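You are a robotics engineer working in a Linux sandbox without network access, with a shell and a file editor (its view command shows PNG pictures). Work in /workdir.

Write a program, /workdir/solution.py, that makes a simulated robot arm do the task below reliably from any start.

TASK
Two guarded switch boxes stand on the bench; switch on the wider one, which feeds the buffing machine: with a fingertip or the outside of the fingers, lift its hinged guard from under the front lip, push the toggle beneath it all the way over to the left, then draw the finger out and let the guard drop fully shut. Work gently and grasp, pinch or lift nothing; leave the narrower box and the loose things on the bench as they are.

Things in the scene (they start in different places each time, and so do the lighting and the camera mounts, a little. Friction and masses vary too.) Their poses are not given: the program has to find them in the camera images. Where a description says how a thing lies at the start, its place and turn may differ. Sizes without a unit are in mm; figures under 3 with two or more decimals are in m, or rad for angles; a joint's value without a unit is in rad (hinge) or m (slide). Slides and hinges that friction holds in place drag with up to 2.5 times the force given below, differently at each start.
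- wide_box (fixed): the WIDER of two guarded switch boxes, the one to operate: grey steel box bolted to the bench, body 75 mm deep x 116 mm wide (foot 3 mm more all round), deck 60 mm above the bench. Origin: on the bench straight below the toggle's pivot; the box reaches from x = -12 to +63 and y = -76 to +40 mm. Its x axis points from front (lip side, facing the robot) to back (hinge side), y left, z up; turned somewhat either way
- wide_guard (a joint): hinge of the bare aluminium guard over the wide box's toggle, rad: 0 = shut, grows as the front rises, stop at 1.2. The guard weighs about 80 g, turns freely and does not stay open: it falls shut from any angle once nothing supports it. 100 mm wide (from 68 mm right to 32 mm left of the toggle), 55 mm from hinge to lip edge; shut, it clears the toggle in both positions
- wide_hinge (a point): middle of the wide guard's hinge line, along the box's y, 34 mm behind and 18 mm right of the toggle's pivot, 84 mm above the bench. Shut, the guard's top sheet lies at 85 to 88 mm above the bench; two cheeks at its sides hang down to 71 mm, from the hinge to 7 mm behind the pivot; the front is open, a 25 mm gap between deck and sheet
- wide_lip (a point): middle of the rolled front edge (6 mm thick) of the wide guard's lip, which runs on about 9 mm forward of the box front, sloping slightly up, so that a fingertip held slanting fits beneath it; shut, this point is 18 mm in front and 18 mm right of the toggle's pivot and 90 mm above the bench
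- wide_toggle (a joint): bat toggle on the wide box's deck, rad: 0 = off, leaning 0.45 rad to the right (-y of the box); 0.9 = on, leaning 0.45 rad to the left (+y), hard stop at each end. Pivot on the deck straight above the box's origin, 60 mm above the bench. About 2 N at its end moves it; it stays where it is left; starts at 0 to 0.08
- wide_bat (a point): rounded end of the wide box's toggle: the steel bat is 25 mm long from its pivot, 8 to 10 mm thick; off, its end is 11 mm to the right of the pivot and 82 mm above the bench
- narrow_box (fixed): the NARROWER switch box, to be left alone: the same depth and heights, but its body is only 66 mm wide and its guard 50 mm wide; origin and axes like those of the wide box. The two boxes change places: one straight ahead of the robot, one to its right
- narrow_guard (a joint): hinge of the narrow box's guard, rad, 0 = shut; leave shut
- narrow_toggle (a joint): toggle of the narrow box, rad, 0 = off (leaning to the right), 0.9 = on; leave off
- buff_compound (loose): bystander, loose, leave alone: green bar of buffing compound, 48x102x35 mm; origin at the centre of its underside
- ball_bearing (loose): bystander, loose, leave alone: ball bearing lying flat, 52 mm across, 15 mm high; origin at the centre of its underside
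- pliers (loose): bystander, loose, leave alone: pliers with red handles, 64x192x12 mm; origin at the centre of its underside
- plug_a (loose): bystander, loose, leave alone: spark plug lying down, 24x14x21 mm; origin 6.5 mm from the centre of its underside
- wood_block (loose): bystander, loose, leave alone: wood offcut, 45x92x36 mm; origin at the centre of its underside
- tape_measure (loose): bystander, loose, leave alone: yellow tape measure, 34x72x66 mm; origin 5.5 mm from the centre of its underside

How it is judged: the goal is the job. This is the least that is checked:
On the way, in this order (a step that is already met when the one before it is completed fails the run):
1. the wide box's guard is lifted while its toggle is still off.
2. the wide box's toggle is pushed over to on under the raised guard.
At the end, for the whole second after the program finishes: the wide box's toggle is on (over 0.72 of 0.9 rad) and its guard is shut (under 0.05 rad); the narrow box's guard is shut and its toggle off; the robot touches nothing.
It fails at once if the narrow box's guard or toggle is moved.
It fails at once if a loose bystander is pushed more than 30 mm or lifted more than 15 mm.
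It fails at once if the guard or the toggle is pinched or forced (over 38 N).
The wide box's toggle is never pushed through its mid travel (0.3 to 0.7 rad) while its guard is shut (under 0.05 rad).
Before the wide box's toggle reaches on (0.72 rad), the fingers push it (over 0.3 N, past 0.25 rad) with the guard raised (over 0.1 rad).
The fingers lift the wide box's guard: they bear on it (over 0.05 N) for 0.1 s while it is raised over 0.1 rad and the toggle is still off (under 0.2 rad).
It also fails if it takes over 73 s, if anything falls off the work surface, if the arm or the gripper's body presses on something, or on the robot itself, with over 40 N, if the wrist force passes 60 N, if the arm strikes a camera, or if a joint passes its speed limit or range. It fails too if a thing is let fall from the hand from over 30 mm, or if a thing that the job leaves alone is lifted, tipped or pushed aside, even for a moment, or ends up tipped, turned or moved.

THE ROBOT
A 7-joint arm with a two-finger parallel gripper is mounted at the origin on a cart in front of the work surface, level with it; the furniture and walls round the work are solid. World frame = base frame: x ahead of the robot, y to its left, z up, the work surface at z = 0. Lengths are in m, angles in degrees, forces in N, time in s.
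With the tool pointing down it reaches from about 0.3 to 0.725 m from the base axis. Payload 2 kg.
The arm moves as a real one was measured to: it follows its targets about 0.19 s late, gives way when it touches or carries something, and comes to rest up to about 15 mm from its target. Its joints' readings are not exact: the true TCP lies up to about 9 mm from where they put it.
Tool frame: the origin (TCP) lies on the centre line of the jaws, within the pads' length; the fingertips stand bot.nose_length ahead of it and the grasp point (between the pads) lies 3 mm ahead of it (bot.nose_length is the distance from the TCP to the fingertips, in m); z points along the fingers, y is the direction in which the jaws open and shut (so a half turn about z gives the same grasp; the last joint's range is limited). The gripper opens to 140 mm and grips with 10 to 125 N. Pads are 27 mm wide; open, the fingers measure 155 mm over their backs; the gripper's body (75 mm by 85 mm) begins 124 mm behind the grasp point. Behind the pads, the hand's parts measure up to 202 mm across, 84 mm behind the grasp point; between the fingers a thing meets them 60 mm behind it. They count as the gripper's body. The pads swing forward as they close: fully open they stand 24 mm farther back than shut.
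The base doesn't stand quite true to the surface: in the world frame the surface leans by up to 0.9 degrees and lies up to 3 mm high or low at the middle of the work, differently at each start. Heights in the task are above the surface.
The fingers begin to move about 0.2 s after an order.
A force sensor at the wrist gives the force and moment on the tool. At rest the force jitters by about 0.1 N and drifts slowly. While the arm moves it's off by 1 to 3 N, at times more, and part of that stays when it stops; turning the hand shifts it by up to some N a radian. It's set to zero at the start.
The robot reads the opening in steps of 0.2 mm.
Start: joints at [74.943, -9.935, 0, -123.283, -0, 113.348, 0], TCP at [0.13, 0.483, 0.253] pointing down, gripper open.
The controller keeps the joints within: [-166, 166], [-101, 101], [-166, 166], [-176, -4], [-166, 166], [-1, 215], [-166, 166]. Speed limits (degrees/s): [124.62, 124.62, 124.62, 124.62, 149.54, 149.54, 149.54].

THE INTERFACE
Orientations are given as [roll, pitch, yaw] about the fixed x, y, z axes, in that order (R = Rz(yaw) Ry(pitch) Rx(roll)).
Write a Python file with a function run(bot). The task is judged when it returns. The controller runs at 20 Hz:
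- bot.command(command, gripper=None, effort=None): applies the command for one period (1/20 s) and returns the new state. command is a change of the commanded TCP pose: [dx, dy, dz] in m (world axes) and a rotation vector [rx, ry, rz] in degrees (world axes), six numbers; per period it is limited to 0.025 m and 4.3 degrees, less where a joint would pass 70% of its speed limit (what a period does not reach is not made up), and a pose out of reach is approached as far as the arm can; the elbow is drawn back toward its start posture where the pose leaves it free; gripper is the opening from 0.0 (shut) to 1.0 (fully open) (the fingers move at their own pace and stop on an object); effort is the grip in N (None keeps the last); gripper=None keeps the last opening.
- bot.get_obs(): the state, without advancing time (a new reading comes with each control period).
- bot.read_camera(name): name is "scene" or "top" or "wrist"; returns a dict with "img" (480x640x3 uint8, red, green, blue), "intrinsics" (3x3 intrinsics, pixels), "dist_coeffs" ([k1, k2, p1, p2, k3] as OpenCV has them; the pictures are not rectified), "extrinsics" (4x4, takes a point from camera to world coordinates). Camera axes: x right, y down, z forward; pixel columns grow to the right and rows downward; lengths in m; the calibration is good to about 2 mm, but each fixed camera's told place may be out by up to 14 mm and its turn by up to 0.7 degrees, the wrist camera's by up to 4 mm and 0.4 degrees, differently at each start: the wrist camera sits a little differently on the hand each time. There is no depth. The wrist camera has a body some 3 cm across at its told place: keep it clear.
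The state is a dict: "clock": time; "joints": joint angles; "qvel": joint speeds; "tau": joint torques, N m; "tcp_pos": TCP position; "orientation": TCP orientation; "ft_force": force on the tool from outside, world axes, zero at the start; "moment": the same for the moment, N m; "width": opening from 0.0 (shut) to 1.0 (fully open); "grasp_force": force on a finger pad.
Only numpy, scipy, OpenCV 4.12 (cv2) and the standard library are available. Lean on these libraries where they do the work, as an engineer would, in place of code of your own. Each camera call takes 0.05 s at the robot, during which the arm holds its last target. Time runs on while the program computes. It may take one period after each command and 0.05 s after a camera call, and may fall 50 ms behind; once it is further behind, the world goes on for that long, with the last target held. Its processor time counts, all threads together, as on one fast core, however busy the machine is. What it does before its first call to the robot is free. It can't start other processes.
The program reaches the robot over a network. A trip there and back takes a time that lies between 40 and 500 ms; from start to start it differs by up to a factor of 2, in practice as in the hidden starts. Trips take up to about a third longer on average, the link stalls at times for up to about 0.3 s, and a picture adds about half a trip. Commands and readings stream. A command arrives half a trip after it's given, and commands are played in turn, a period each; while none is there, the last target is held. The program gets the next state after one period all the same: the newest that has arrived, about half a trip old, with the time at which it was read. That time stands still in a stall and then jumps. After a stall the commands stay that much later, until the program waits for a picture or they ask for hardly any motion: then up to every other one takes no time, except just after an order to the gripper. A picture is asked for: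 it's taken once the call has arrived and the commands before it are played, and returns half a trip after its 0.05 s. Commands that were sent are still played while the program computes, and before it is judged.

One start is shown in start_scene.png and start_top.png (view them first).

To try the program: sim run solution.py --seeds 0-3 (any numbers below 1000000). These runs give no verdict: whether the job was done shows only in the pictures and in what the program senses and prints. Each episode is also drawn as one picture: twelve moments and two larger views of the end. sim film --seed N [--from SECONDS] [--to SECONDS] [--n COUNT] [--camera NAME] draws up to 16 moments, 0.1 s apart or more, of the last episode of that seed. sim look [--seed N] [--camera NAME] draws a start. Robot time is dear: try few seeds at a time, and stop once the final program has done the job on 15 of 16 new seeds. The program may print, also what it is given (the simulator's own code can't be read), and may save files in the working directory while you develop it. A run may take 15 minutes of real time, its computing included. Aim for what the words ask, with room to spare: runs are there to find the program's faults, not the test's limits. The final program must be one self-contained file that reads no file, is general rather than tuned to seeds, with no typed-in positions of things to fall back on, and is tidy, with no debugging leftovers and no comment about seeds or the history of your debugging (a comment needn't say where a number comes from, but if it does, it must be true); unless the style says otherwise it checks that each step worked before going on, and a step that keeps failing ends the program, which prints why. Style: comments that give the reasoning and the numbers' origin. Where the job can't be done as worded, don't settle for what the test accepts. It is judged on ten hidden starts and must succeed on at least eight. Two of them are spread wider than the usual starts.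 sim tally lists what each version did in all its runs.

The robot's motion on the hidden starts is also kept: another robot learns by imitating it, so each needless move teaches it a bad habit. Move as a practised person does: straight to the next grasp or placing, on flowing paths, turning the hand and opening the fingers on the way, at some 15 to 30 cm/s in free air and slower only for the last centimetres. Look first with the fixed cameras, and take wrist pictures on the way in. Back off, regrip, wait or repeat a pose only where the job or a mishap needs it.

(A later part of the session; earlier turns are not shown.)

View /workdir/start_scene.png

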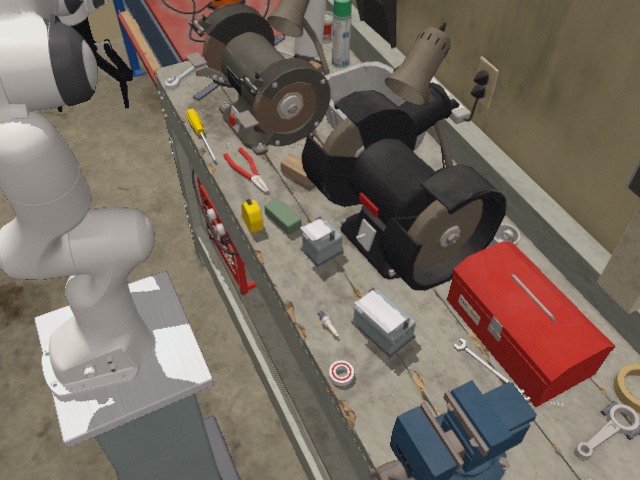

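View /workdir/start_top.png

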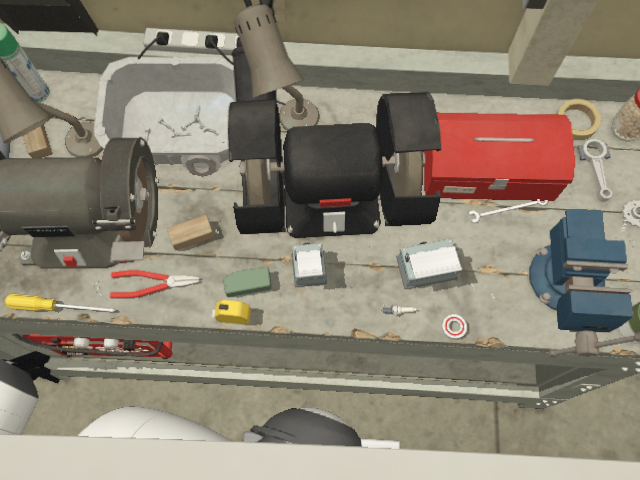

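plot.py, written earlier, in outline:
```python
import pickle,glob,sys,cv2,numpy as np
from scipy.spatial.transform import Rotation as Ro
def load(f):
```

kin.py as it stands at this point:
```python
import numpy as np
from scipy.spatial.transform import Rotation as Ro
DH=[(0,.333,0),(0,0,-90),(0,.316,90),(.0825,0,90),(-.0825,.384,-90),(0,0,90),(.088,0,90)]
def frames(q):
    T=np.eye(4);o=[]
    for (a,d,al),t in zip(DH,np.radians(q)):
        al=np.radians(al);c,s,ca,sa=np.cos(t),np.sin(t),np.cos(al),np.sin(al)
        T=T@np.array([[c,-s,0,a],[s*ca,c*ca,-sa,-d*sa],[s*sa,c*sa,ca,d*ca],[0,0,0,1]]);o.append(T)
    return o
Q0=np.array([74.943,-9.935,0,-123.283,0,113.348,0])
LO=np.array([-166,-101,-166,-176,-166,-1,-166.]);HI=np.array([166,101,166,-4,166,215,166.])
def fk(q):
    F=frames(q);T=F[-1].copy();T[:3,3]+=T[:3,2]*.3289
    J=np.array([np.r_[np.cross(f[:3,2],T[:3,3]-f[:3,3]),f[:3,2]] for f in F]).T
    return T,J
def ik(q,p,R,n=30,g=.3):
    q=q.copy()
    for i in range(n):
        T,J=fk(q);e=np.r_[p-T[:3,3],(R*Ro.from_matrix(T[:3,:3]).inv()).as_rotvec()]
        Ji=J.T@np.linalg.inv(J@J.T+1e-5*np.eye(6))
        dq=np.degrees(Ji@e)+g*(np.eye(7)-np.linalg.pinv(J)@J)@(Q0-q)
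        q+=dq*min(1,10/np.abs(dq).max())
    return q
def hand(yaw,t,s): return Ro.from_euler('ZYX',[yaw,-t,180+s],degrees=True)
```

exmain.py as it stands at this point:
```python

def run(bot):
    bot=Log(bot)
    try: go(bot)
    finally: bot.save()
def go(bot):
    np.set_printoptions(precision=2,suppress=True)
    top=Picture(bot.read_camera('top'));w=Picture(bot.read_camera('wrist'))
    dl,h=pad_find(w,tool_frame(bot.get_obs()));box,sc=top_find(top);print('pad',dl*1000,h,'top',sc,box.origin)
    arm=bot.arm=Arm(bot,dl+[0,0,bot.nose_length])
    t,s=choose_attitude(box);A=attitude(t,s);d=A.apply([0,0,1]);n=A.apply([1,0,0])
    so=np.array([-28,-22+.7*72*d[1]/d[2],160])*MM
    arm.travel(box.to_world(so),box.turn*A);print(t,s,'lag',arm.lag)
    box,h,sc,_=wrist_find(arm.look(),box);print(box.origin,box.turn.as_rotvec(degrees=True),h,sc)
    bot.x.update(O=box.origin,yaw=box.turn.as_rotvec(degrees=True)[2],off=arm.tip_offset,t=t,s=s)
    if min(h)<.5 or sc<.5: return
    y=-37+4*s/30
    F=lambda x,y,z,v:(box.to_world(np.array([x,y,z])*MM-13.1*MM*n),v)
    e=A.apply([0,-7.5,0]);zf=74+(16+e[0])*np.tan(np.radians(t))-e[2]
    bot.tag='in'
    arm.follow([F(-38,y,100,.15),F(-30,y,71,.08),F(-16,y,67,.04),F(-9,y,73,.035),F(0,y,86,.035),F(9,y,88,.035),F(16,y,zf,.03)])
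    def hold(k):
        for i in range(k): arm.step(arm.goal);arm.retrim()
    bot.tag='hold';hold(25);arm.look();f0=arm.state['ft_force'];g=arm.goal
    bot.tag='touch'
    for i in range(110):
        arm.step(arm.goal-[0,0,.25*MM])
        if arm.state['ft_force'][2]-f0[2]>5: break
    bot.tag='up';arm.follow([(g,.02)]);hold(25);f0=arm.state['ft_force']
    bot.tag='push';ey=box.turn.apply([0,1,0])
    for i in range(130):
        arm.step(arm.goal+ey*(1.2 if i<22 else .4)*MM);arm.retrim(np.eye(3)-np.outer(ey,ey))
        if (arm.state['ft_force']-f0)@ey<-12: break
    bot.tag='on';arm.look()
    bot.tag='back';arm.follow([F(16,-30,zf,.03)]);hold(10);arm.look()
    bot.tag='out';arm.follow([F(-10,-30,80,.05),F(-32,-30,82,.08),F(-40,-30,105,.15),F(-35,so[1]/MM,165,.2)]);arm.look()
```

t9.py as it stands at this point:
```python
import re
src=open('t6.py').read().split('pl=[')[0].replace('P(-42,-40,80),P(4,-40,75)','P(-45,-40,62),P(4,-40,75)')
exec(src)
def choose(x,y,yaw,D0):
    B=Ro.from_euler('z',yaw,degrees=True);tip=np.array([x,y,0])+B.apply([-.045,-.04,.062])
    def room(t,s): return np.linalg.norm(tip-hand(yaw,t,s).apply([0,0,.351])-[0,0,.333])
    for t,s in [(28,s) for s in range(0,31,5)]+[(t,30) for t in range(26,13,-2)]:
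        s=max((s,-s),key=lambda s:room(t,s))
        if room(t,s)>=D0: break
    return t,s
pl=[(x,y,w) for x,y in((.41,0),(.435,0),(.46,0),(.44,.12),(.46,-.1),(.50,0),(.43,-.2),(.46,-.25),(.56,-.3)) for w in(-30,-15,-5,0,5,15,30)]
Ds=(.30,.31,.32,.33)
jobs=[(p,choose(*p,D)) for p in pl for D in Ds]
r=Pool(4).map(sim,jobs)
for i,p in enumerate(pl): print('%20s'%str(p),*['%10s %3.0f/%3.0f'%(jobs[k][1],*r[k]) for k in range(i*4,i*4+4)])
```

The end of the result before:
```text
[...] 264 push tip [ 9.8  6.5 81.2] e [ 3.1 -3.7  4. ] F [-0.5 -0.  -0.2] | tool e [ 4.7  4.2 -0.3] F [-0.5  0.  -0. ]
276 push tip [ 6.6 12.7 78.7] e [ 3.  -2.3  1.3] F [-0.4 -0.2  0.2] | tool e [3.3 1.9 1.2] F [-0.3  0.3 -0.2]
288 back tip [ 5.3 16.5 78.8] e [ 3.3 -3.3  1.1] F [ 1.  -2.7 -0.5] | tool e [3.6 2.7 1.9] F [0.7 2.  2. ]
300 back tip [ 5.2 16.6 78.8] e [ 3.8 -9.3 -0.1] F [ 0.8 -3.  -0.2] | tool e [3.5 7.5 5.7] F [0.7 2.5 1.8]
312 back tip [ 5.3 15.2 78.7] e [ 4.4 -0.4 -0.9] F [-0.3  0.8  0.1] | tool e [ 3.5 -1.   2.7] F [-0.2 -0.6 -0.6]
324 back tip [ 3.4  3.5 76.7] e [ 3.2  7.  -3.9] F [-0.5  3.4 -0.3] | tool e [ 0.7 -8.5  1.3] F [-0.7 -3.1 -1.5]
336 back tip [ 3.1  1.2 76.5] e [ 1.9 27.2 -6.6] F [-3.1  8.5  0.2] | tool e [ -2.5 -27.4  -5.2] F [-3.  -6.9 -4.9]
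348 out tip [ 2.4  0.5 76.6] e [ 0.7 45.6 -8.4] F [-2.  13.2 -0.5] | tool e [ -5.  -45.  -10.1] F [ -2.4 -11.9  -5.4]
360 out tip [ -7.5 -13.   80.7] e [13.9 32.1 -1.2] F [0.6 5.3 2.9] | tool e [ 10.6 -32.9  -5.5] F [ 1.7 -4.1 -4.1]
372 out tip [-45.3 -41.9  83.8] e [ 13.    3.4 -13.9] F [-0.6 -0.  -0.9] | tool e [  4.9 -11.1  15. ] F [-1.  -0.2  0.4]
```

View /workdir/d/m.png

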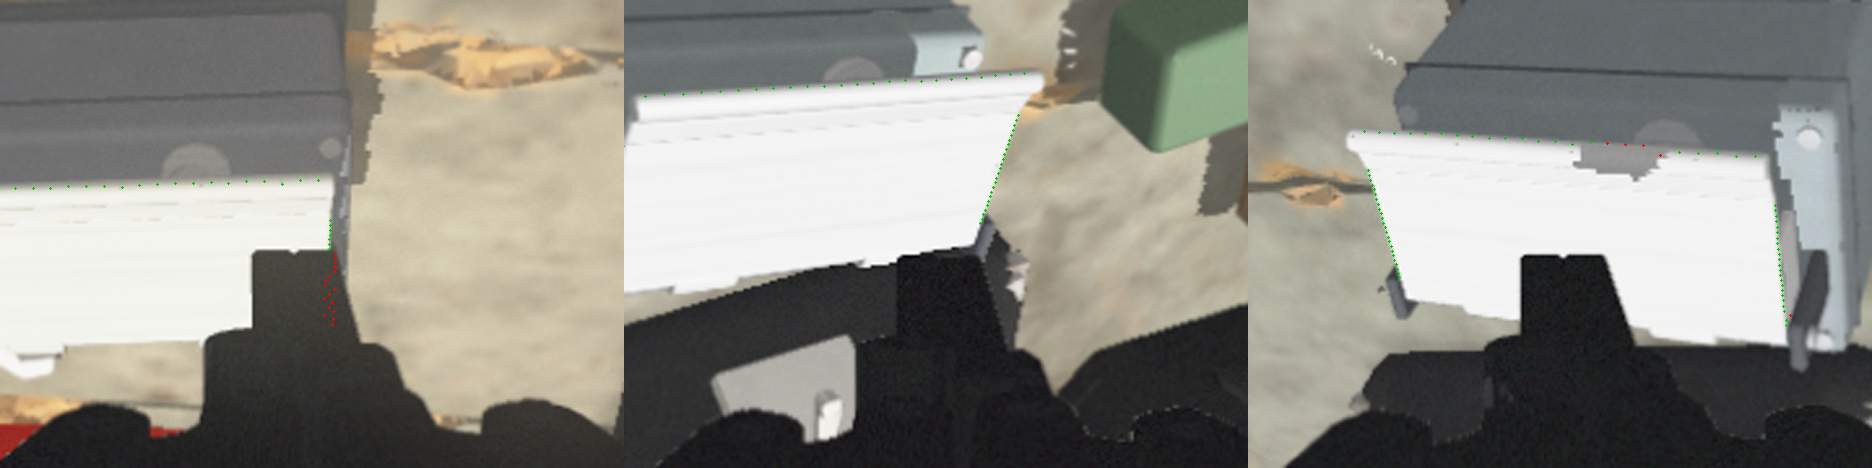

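```bash
cd /workdir; cat > t11.py <<'E'
from plot import *
from kin import *
from scipy.optimize import least_squares
np.set_printoptions(precision=2,suppress=True,linewidth=200)
D=[]
for f in sorted(glob.glob('d/r_*'))[1:3]:
    d=load(f);i0=np.argmax(d['tag']=='in');f0=d['f'][i0+5:i0+25].mean(0);cmd=d['goal']+d['trim'];B=Ro.from_euler('z',d['yaw'],degrees=True).as_matrix()
    for i in list(range(i0+46,i0+215,4))+(list(range(i0+330,i0+350,2)) if d['s']<0 else list(range(i0+215,i0+255,4))):
        J=fk(d['q'][i])[1].copy();R=(Ro.from_matrix(B)*d['R'][i]).apply([0,0,1])
        D.append((J,R,B,d['tip'][i]-cmd[i-11],d['f'][i]-f0,d['s']))
def C(p,J,z,B,back=.222):
    def sh(l):
        K=J.copy();K[:3]+=np.cross(J[3:].T,z*l).T;return K
    Jf=sh(-back);Jt=sh(.022)[:3]
    K=Jf.T@np.diag([p[0]]*3+[p[1]]*3)@Jf+np.diag(p[2]*np.array([40,30,50,25,35,25,10]))
    return B.T@Jt@np.linalg.inv(K)@Jt.T@B*1000
for back in(.222,0):
  r=lambda p:np.concatenate([np.linalg.solve(C(np.exp(p),*x[:3],back),x[3])-x[4] for x in D])
  s=least_squares(r,np.log([400,15,1]),loss='soft_l1');print(back,np.exp(s.x),s.fun.std())
  for k in(5,-30): print(D[k][5]);print(C(np.exp(s.x),*D[k][:3],back))
E
python3 t11.py
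```

```text
0.222 [315.62  39.01   1.39] 2.9222330474737244
30
[[ 2.11 -0.58  1.43]
 [-0.58  2.95  0.21]
 [ 1.43  0.21  1.5 ]]
-25
[[ 2.13  0.42  1.3 ]
 [ 0.42  2.7  -0.06]
 [ 1.3  -0.06  1.94]]
0 [171.64  20.87   1.66] 3.5846022161947686
30
[[ 2.19 -0.64  1.48]
 [-0.64  3.05  0.1 ]
 [ 1.48  0.1   1.49]]
-25
[[2.24 0.39 1.46]
 [0.39 2.79 0.08]
 [1.46 0.08 2.07]]
```

```bash
cd /workdir; python3 - <<'E'
s=open('exmain.py').read()
s=s.replace("F(-16,y,67,.04),F(-9,y,73,.035),F(0,y,86,.035),F(9,y,88,.035),F(16,y,zf,.03)","F(-19,y,67,.04),F(-12,y,73,.04),F(-7,y,86,.05),F(3,y,99,.05),F(10,y,95,.04),F(16,y,zf,.035)")
s=s.replace("[-28,-22+.7*72*d[1]/d[2],160]","[-22,-22+.7*72*d[1]/d[2],165]").replace("min(h)<.5","min(h)<.25")
s=s.replace("g=arm.goal\n","g=arm.goal\n    if np.linalg.norm(arm.tip-g)>.008: return\n")
s=s.replace("(1.2 if i<22 else .4)","(1.5 if i<26 else .6)")
s=s.replace("arm.follow([F(16,-30,zf,.03)]);hold(10)","arm.trim-=ey*(ey@(arm.sent[-1]-arm.tip))*0;[arm.step(arm.goal-ey*.002) for i in range(int((box.to_local(arm.goal)[1]+.035)/.002))];[arm.step(arm.goal) for i in range(12)]")
open('exmain.py','w').write(s)
E
cat vis.py mot.py log.py exmain.py > ex2.py; mkdir -p old; mv d/r_* old; sim run ex2.py --seeds 0-2; python3 plot.py 0
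cat > pics.py <<'E'
import pickle,glob,cv2,numpy as np
cv2.imwrite('/workdir/d/m2.png',np.vstack([np.hstack([cv2.resize(p[1]['img'][170:370,220:460,::-1],None,fx=2,fy=2,interpolation=cv2.INTER_CUBIC) for p in pickle.load(open(f,'rb'))['pics'][3:7]]) for f in sorted(glob.glob('/workdir/d/r_*'))]))
E
python3 pics.py
```

View /workdir/d/m.png

View /workdir/d/m2.png

```text
seed 0: ran (10.14 s, 0.23 s of it while the program computed)
  peaks (forces smoothed over 0.04 s; joint_speed as a share of its limit): {'wrist_N': 25.36, 'joint_speed': 0.27}
  printed:
    pad [ 1.38 -0.86 -2.01] [1. 1. 1. 1.] top 0.8338004 [0.47 0.07 0.  ]
    28 -25 lag 11
    [0.47 0.06 0.01] [ 0.    0.   -2.03] [1.   1.   0.96] 0.90422934
seed 1: ran (30.15 s, 0.23 s of it while the program computed)
  peaks (forces smoothed over 0.04 s; joint_speed as a share of its limit): {'wrist_N': 14.23, 'joint_speed': 0.63}
  printed:
    pad [ 0.81  2.73 -1.59] [1. 1. 1. 1.] top 0.7404642 [ 0.51 -0.25  0.  ]
    28 0 lag 11
    [ 0.53 -0.28  0.  ] [ 0.    0.   10.25] [1.   1.   0.62] 0.80462354
seed 2: ran (10.44 s, 0.23 s of it while the program computed)
  peaks (forces smoothed over 0.04 s; joint_speed as a share of its limit): {'wrist_N': 38.49, 'joint_speed': 0.34}
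  printed:
    pad [ 2.14 -0.59 -0.62] [1. 1. 1. 1.] top 0.7703607 [ 0.48 -0.01  0.  ]
    28 30 lag 10
    [ 0.47 -0.01 -0.  ] [ 0.    0.   -2.73] [1. 1. 1.] 0.98708314
seed 0 drawn, picture: /workdir/pics/film_10_0.png
seed 1 drawn, picture: /workdir/pics/film_10_1.png
seed 2 drawn, picture: /workdir/pics/film_10_2.png
3 run
Traceback (most recent call last):
  File "/workdir/pics.py", line 2, in <module>
    cv2.imwrite('/workdir/d/m2.png',np.vstack([np.hstack([cv2.resize(p[1]['img'][170:370,220:460,::-1],None,fx=2,fy=2,interpolation=cv2.INTER_CUBIC) for p in pickle.load(open(f,'rb'))['pics'][3:7]]) for f in sorted(glob.glob('/workdir/d/r_*'))]))
                                    ~~~~~~~~~^^^^^^^^^^^^^^^^^^^^^^^^^^^^^^^^^^^^^^^^^^^^^^^^^^^^^^^^^^^^^^^^^^^^^^^^^^^^^^^^^^^^^^^^^^^^^^^^^^^^^^^^^^^^^^^^^^^^^^^^^^^^^^^^^^^^^^^^^^^^^^^^^^^^^^^^^^^^^^^^^^^^^^^^^^^^^^^^^^^^^^^^^^^^^^^^^^^^^^^^
ValueError: all the input array dimensions except for the concatenation axis must match exactly, but along dimension 1, the array at index 0 has size 480 and the array at index 2 has size 1920
```

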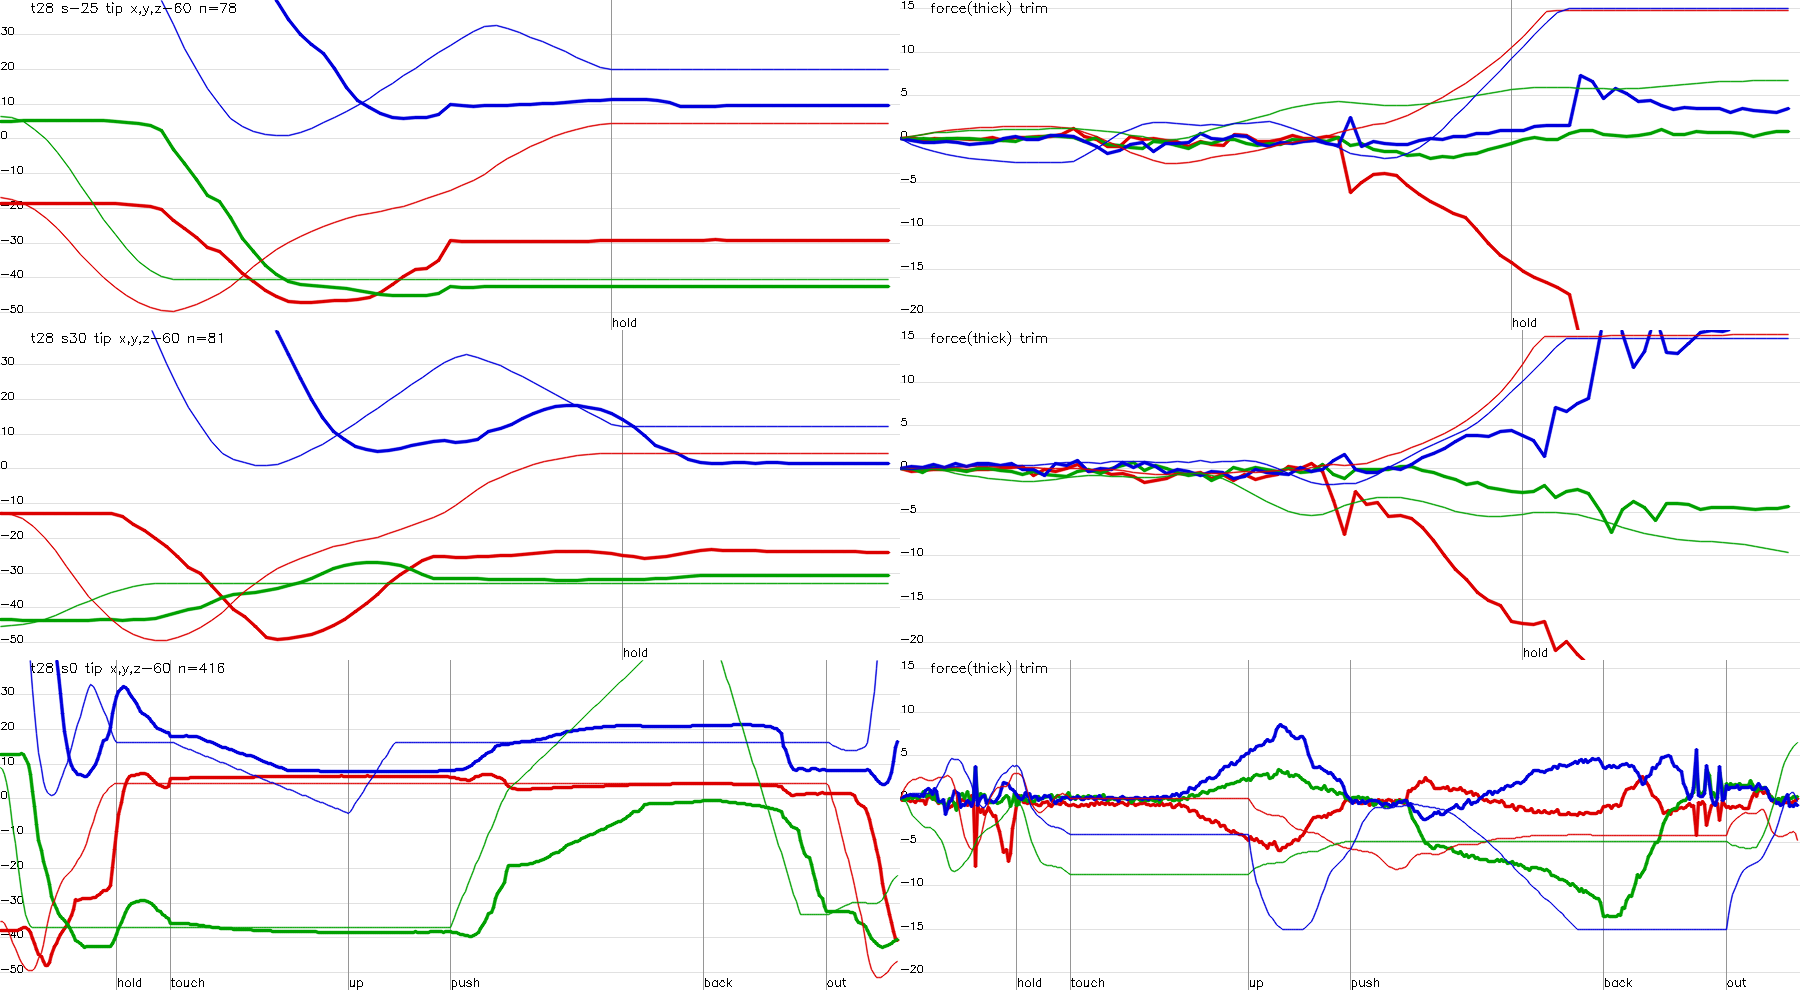

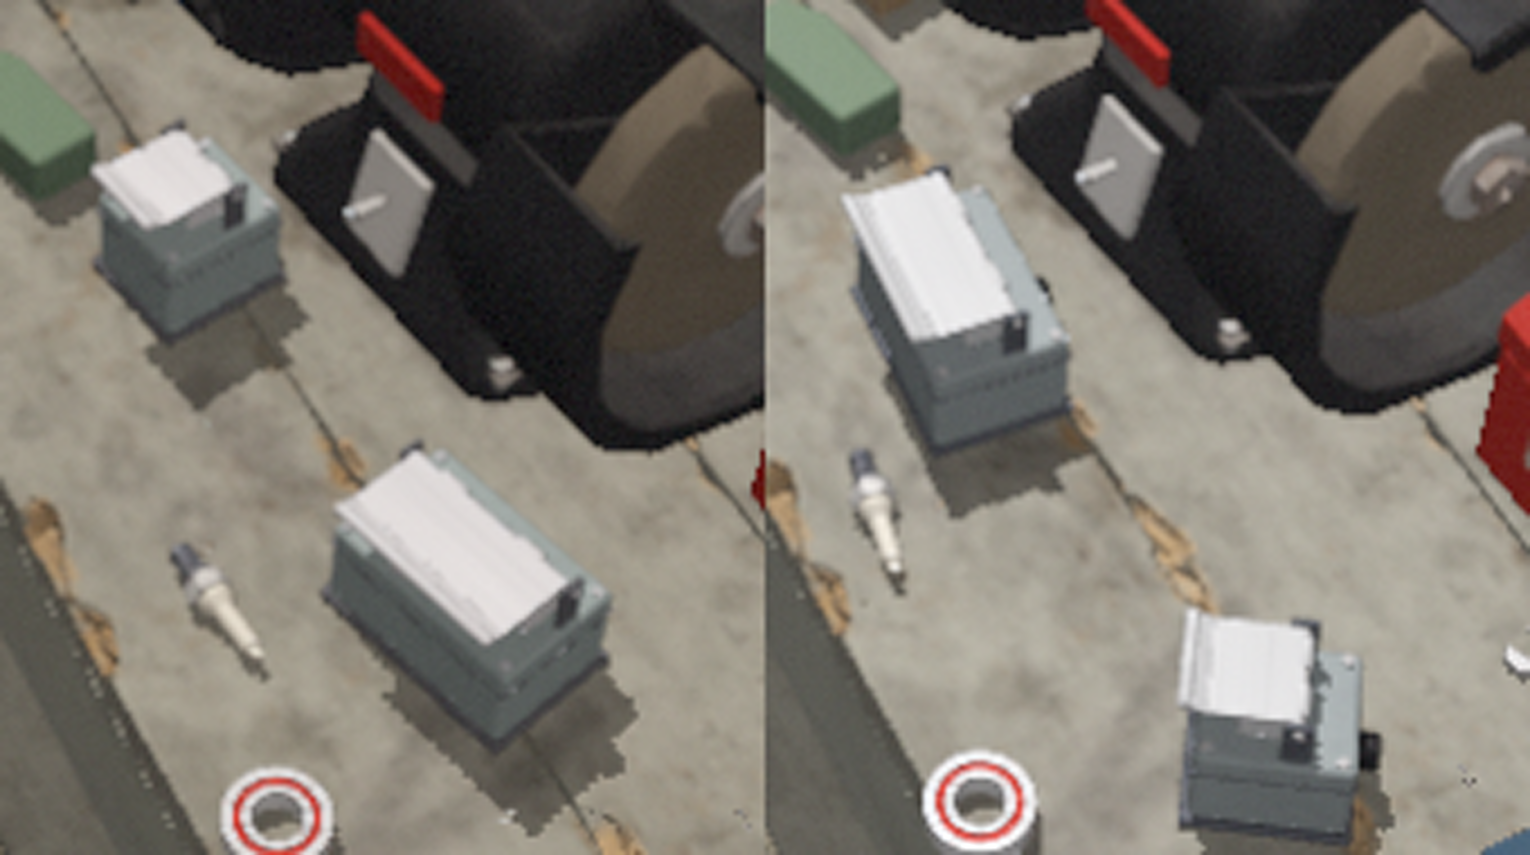

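```bash
cd /workdir; cat > pics.py <<'E'
import pickle,glob,cv2,numpy as np,sys
a=int(sys.argv[1]);n=int(sys.argv[2]);rows=[]
for f in sorted(glob.glob('/workdir/d/r_*')):
    t=[cv2.resize(p[1]['img'][190:350,250:410,::-1],None,fx=3,fy=3,interpolation=cv2.INTER_CUBIC) for p in pickle.load(open(f,'rb'))['pics'][a:a+n]]
    if t: rows.append(np.hstack(t+[t[0]*0]*(n-len(t))))
cv2.imwrite('/workdir/d/m2.png',np.vstack(rows))
E
python3 pics.py 3 4
```

View /workdir/d/m2.png

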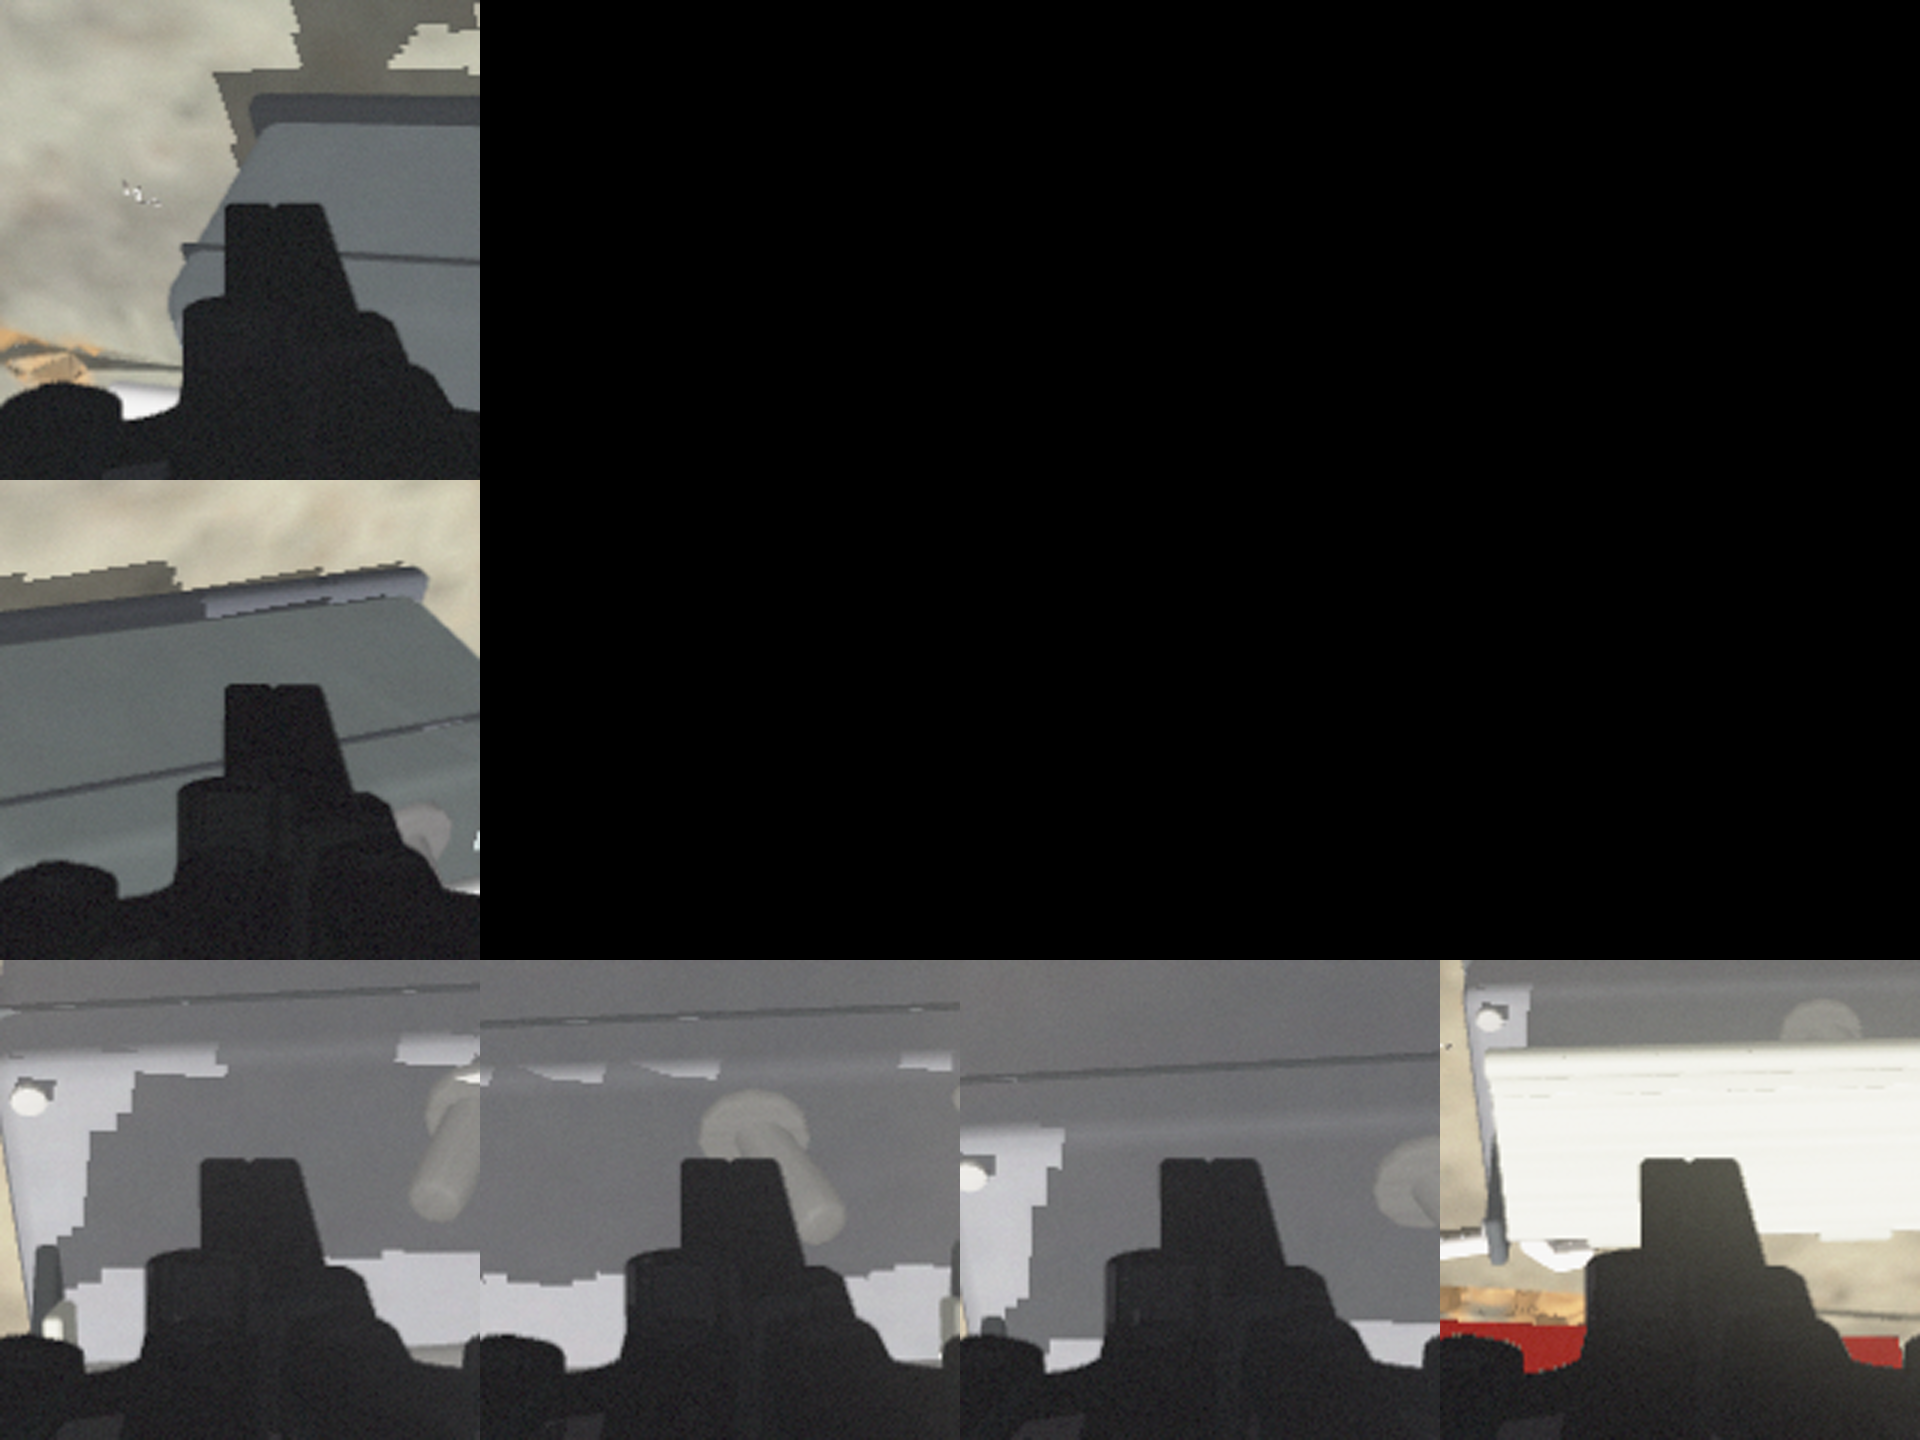

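```bash
cd /workdir; cat > t9.py <<'E'
src=open('t6.py').read().split('pl=[')[0].replace('P(-42,-40,80),P(4,-40,75)','P(-45,-40,62),P(4,-40,75)')
exec(src)
def choose(x,y,yaw,DD):
    B=Ro.from_euler('z',yaw,degrees=True);tip=np.array([x,y,0])+B.apply([-.045,-.04,.062])
    def room(t,s): return np.linalg.norm(tip-hand(yaw,t,s).apply([0,0,.351])-[0,0,.333])
    o=[(t,s) for t in range(28,17,-2) for s in range(-30,21,5)]
    return min(o,key=lambda a:abs(a[1])+4*(28-a[0])+1e4*max(0,DD[a[1]>-15]-room(*a)))
pl=[(x,y,w) for x,y in((.41,0),(.435,0),(.46,0),(.44,.12),(.46,-.1),(.50,0),(.43,-.2),(.46,-.25)) for w in(-30,-15,-5,0,5,10,15,30)]
Ds=((.28,.33),(.29,.33),(.30,.33),(.33,.33))
jobs=[(p,choose(*p,D)) for p in pl for D in Ds]
r=Pool(4).map(sim,jobs)
for i,p in enumerate(pl): print('%20s'%str(p),*['%10s %3.0f/%3.0f'%(jobs[k][1],*r[k]) for k in range(i*4,i*4+4)])
E
OMP_NUM_THREADS=1 python3 t9.py
```

```text
      (0.41, 0, -30)  (28, -15)   5/ 13  (28, -15)   5/ 13  (28, -20)  10/ 11  (28, -25)  15/ 10
      (0.41, 0, -15)  (28, -25)   5/ 14  (28, -25)   5/ 14  (28, -30)  10/ 12  (24, -30)  12/ 11
       (0.41, 0, -5)  (28, -30)   4/ 17  (24, -30)   6/ 15  (22, -30)   7/ 14  (18, -30)  10/ 11
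        (0.41, 0, 0)  (22, -30)   4/ 16  (20, -30)   6/ 14  (18, -30)   7/ 13   (18, 20)   4/ 16
        (0.41, 0, 5)   (18, 20)   7/ 17   (18, 20)   7/ 17   (18, 20)   7/ 17   (18, 20)   7/ 17
       (0.41, 0, 10)   (22, 20)   7/ 18   (22, 20)   7/ 18   (22, 20)   7/ 18   (22, 20)   7/ 18
       (0.41, 0, 15)   (28, 20)   7/ 19   (28, 20)   7/ 19   (28, 20)   7/ 19   (28, 20)   7/ 19
       (0.41, 0, 30)   (28, 10)   7/ 19   (28, 10)   7/ 19   (28, 10)   7/ 19   (28, 10)   7/ 19
     (0.435, 0, -30)  (28, -15)   9/ 13  (28, -15)   9/ 13  (28, -15)   9/ 13  (28, -20)  14/ 11
     (0.435, 0, -15)  (28, -20)   6/ 17  (28, -20)   6/ 17  (28, -25)  10/ 14  (28, -30)  14/ 12
      (0.435, 0, -5)  (28, -25)   5/ 19  (28, -30)   8/ 16  (28, -30)   8/ 16  (20, -30)  12/ 12
       (0.435, 0, 0)  (28, -30)   5/ 19  (26, -30)   7/ 18  (22, -30)   9/ 15   (18, 20)   8/ 17
       (0.435, 0, 5)   (22, 20)   8/ 18   (22, 20)   8/ 18   (22, 20)   8/ 18   (22, 20)   8/ 18
      (0.435, 0, 10)   (26, 20)   8/ 19   (26, 20)   8/ 19   (26, 20)   8/ 19   (26, 20)   8/ 19
      (0.435, 0, 15)   (28, 20)  10/ 20   (28, 20)  10/ 20   (28, 20)  10/ 20   (28, 20)  10/ 20
      (0.435, 0, 30)    (28, 5)   6/ 18    (28, 5)   6/ 18    (28, 5)   6/ 18    (28, 5)   6/ 18
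      (0.46, 0, -30)  (28, -15)  14/ 13  (28, -15)  14/ 13  (28, -15)  14/ 13  (28, -15)  14/ 13
      (0.46, 0, -15)  (28, -15)   7/ 21  (28, -15)   7/ 21  (28, -20)  10/ 16  (28, -25)  14/ 13
       (0.46, 0, -5)  (28, -20)   6/ 25  (28, -25)   9/ 18  (28, -25)   9/ 18  (26, -30)  13/ 14
        (0.46, 0, 0)  (28, -25)   6/ 22  (28, -30)   9/ 17  (28, -30)   9/ 17   (22, 20)   8/ 19
        (0.46, 0, 5)   (26, 20)   8/ 19   (26, 20)   8/ 19   (26, 20)   8/ 19   (26, 20)   8/ 19
       (0.46, 0, 10)   (28, 20)  10/ 19   (28, 20)  10/ 19   (28, 20)  10/ 19   (28, 20)  10/ 19
       (0.46, 0, 15)   (28, 15)  10/ 19   (28, 15)  10/ 19   (28, 15)  10/ 19   (28, 15)  10/ 19
       (0.46, 0, 30)    (28, 0)   6/ 22    (28, 0)   6/ 22    (28, 0)   6/ 22    (28, 0)   6/ 22
   (0.44, 0.12, -30)   (28, -5)  11/ 14   (28, -5)  11/ 14   (28, -5)  11/ 14   (28, -5)  11/ 14
   (0.44, 0.12, -15)  (28, -15)  13/ 13  (28, -15)  13/ 13  (28, -15)  13/ 13  (28, -15)  13/ 13
    (0.44, 0.12, -5)  (28, -15)   8/ 18  (28, -15)   8/ 18  (28, -15)   8/ 18  (28, -20)  12/ 15
     (0.44, 0.12, 0)  (28, -15)   6/ 23  (28, -15)   6/ 23  (28, -20)   9/ 17  (28, -25)  13/ 14
     (0.44, 0.12, 5)  (28, -20)   7/ 21  (28, -20)   7/ 21  (28, -25)  11/ 16  (28, -30)  14/ 14
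    (0.44, 0.12, 10)  (28, -20)   5/ 27  (28, -25)   8/ 20  (28, -25)   8/ 20  (24, -30)  14/ 14
    (0.44, 0.12, 15)  (28, -25)   6/ 24  (28, -30)   9/ 18  (28, -30)   9/ 18   (22, 20)   8/ 19
    (0.44, 0.12, 30)   (28, 15)   9/ 20   (28, 15)   9/ 20   (28, 15)   9/ 20   (28, 15)   9/ 20
   (0.46, -0.1, -30)  (28, -15)  10/ 17  (28, -15)  10/ 17  (28, -15)  10/ 17  (28, -20)  13/ 14
   (0.46, -0.1, -15)  (28, -20)   7/ 24  (28, -20)   7/ 24  (28, -25)  10/ 18  (26, -30)  14/ 14
    (0.46, -0.1, -5)   (28, 20)  10/ 19   (28, 20)  10/ 19   (28, 20)  10/ 19   (28, 20)  10/ 19
     (0.46, -0.1, 0)   (28, 15)   9/ 19   (28, 15)   9/ 19   (28, 15)   9/ 19   (28, 15)   9/ 19
     (0.46, -0.1, 5)   (28, 10)   9/ 20   (28, 10)   9/ 20   (28, 10)   9/ 20   (28, 10)   9/ 20
    (0.46, -0.1, 10)    (28, 5)   7/ 21    (28, 5)   7/ 21    (28, 5)   7/ 21    (28, 5)   7/ 21
    (0.46, -0.1, 15)    (28, 0)   6/ 23    (28, 0)   6/ 23    (28, 0)   6/ 23    (28, 0)   6/ 23
    (0.46, -0.1, 30)    (28, 0)  15/ 22    (28, 0)  15/ 22    (28, 0)  15/ 22    (28, 0)  15/ 22
       (0.5, 0, -30)   (28, -5)  13/ 20   (28, -5)  13/ 20   (28, -5)  13/ 20   (28, -5)  13/ 20
       (0.5, 0, -15)  (28, -15)  14/ 19  (28, -15)  14/ 19  (28, -15)  14/ 19  (28, -15)  14/ 19
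        (0.5, 0, -5)  (28, -15)  10/ 30  (28, -15)  10/ 30  (28, -15)  10/ 30  (28, -25)  16/ 16
         (0.5, 0, 0)  (28, -15)   8/ 38  (28, -15)   8/ 38  (28, -15)   8/ 38   (28, 20)   9/ 24
         (0.5, 0, 5)  (28, -15)   6/ 51  (28, -15)   6/ 51   (28, 15)   9/ 25   (28, 15)   9/ 25
        (0.5, 0, 10)   (28, 10)   9/ 26   (28, 10)   9/ 26   (28, 10)   9/ 26   (28, 10)   9/ 26
        (0.5, 0, 15)    (28, 5)   9/ 28    (28, 5)   9/ 28    (28, 5)   9/ 28    (28, 5)   9/ 28
        (0.5, 0, 30)    (28, 0)  13/ 29    (28, 0)  13/ 29    (28, 0)  13/ 29    (28, 0)  13/ 29
   (0.43, -0.2, -30)  (28, -15)   5/ 28  (28, -20)   8/ 20  (28, -25)  12/ 16  (28, -30)  15/ 13
   (0.43, -0.2, -15)   (28, 15)   8/ 19   (28, 15)   8/ 19   (28, 15)   8/ 19   (28, 15)   8/ 19
    (0.43, -0.2, -5)    (28, 5)   7/ 21    (28, 5)   7/ 21    (28, 5)   7/ 21    (28, 5)   7/ 21
     (0.43, -0.2, 0)    (28, 5)   9/ 20    (28, 5)   9/ 20    (28, 5)   9/ 20    (28, 5)   9/ 20
     (0.43, -0.2, 5)    (28, 0)   8/ 22    (28, 0)   8/ 22    (28, 0)   8/ 22    (28, 0)   8/ 22
    (0.43, -0.2, 10)    (28, 0)  11/ 22    (28, 0)  11/ 22    (28, 0)  11/ 22    (28, 0)  11/ 22
    (0.43, -0.2, 15)    (28, 0)  14/ 22    (28, 0)  14/ 22    (28, 0)  14/ 22    (28, 0)  14/ 22
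    (0.43, -0.2, 30)    (28, 0)  23/ 30    (28, 0)  23/ 30    (28, 0)  23/ 30    (28, 0)  23/ 30
  (0.46, -0.25, -30)   (28, 10)   8/ 32   (28, 10)   8/ 32   (28, 10)   8/ 32   (28, 10)   8/ 32
  (0.46, -0.25, -15)    (28, 0)   9/ 36    (28, 0)   9/ 36    (28, 0)   9/ 36    (28, 0)   9/ 36
   (0.46, -0.25, -5)    (28, 0)  13/ 31    (28, 0)  13/ 31    (28, 0)  13/ 31    (28, 0)  13/ 31
    (0.46, -0.25, 0)    (28, 0)  16/ 30    (28, 0)  16/ 30    (28, 0)  16/ 30    (28, 0)  16/ 30
    (0.46, -0.25, 5)    (28, 0)  18/ 30    (28, 0)  18/ 30    (28, 0)  18/ 30    (28, 0)  18/ 30
   (0.46, -0.25, 10)    (28, 0)  21/ 32    (28, 0)  21/ 32    (28, 0)  21/ 32    (28, 0)  21/ 32
   (0.46, -0.25, 15)    (28, 0)  24/ 36    (28, 0)  24/ 36    (28, 0)  24/ 36    (28, 0)  24/ 36
   (0.46, -0.25, 30)    (28, 0)  31/ 47    (28, 0)  31/ 47    (28, 0)  31/ 47    (28, 0)  31/ 47
```

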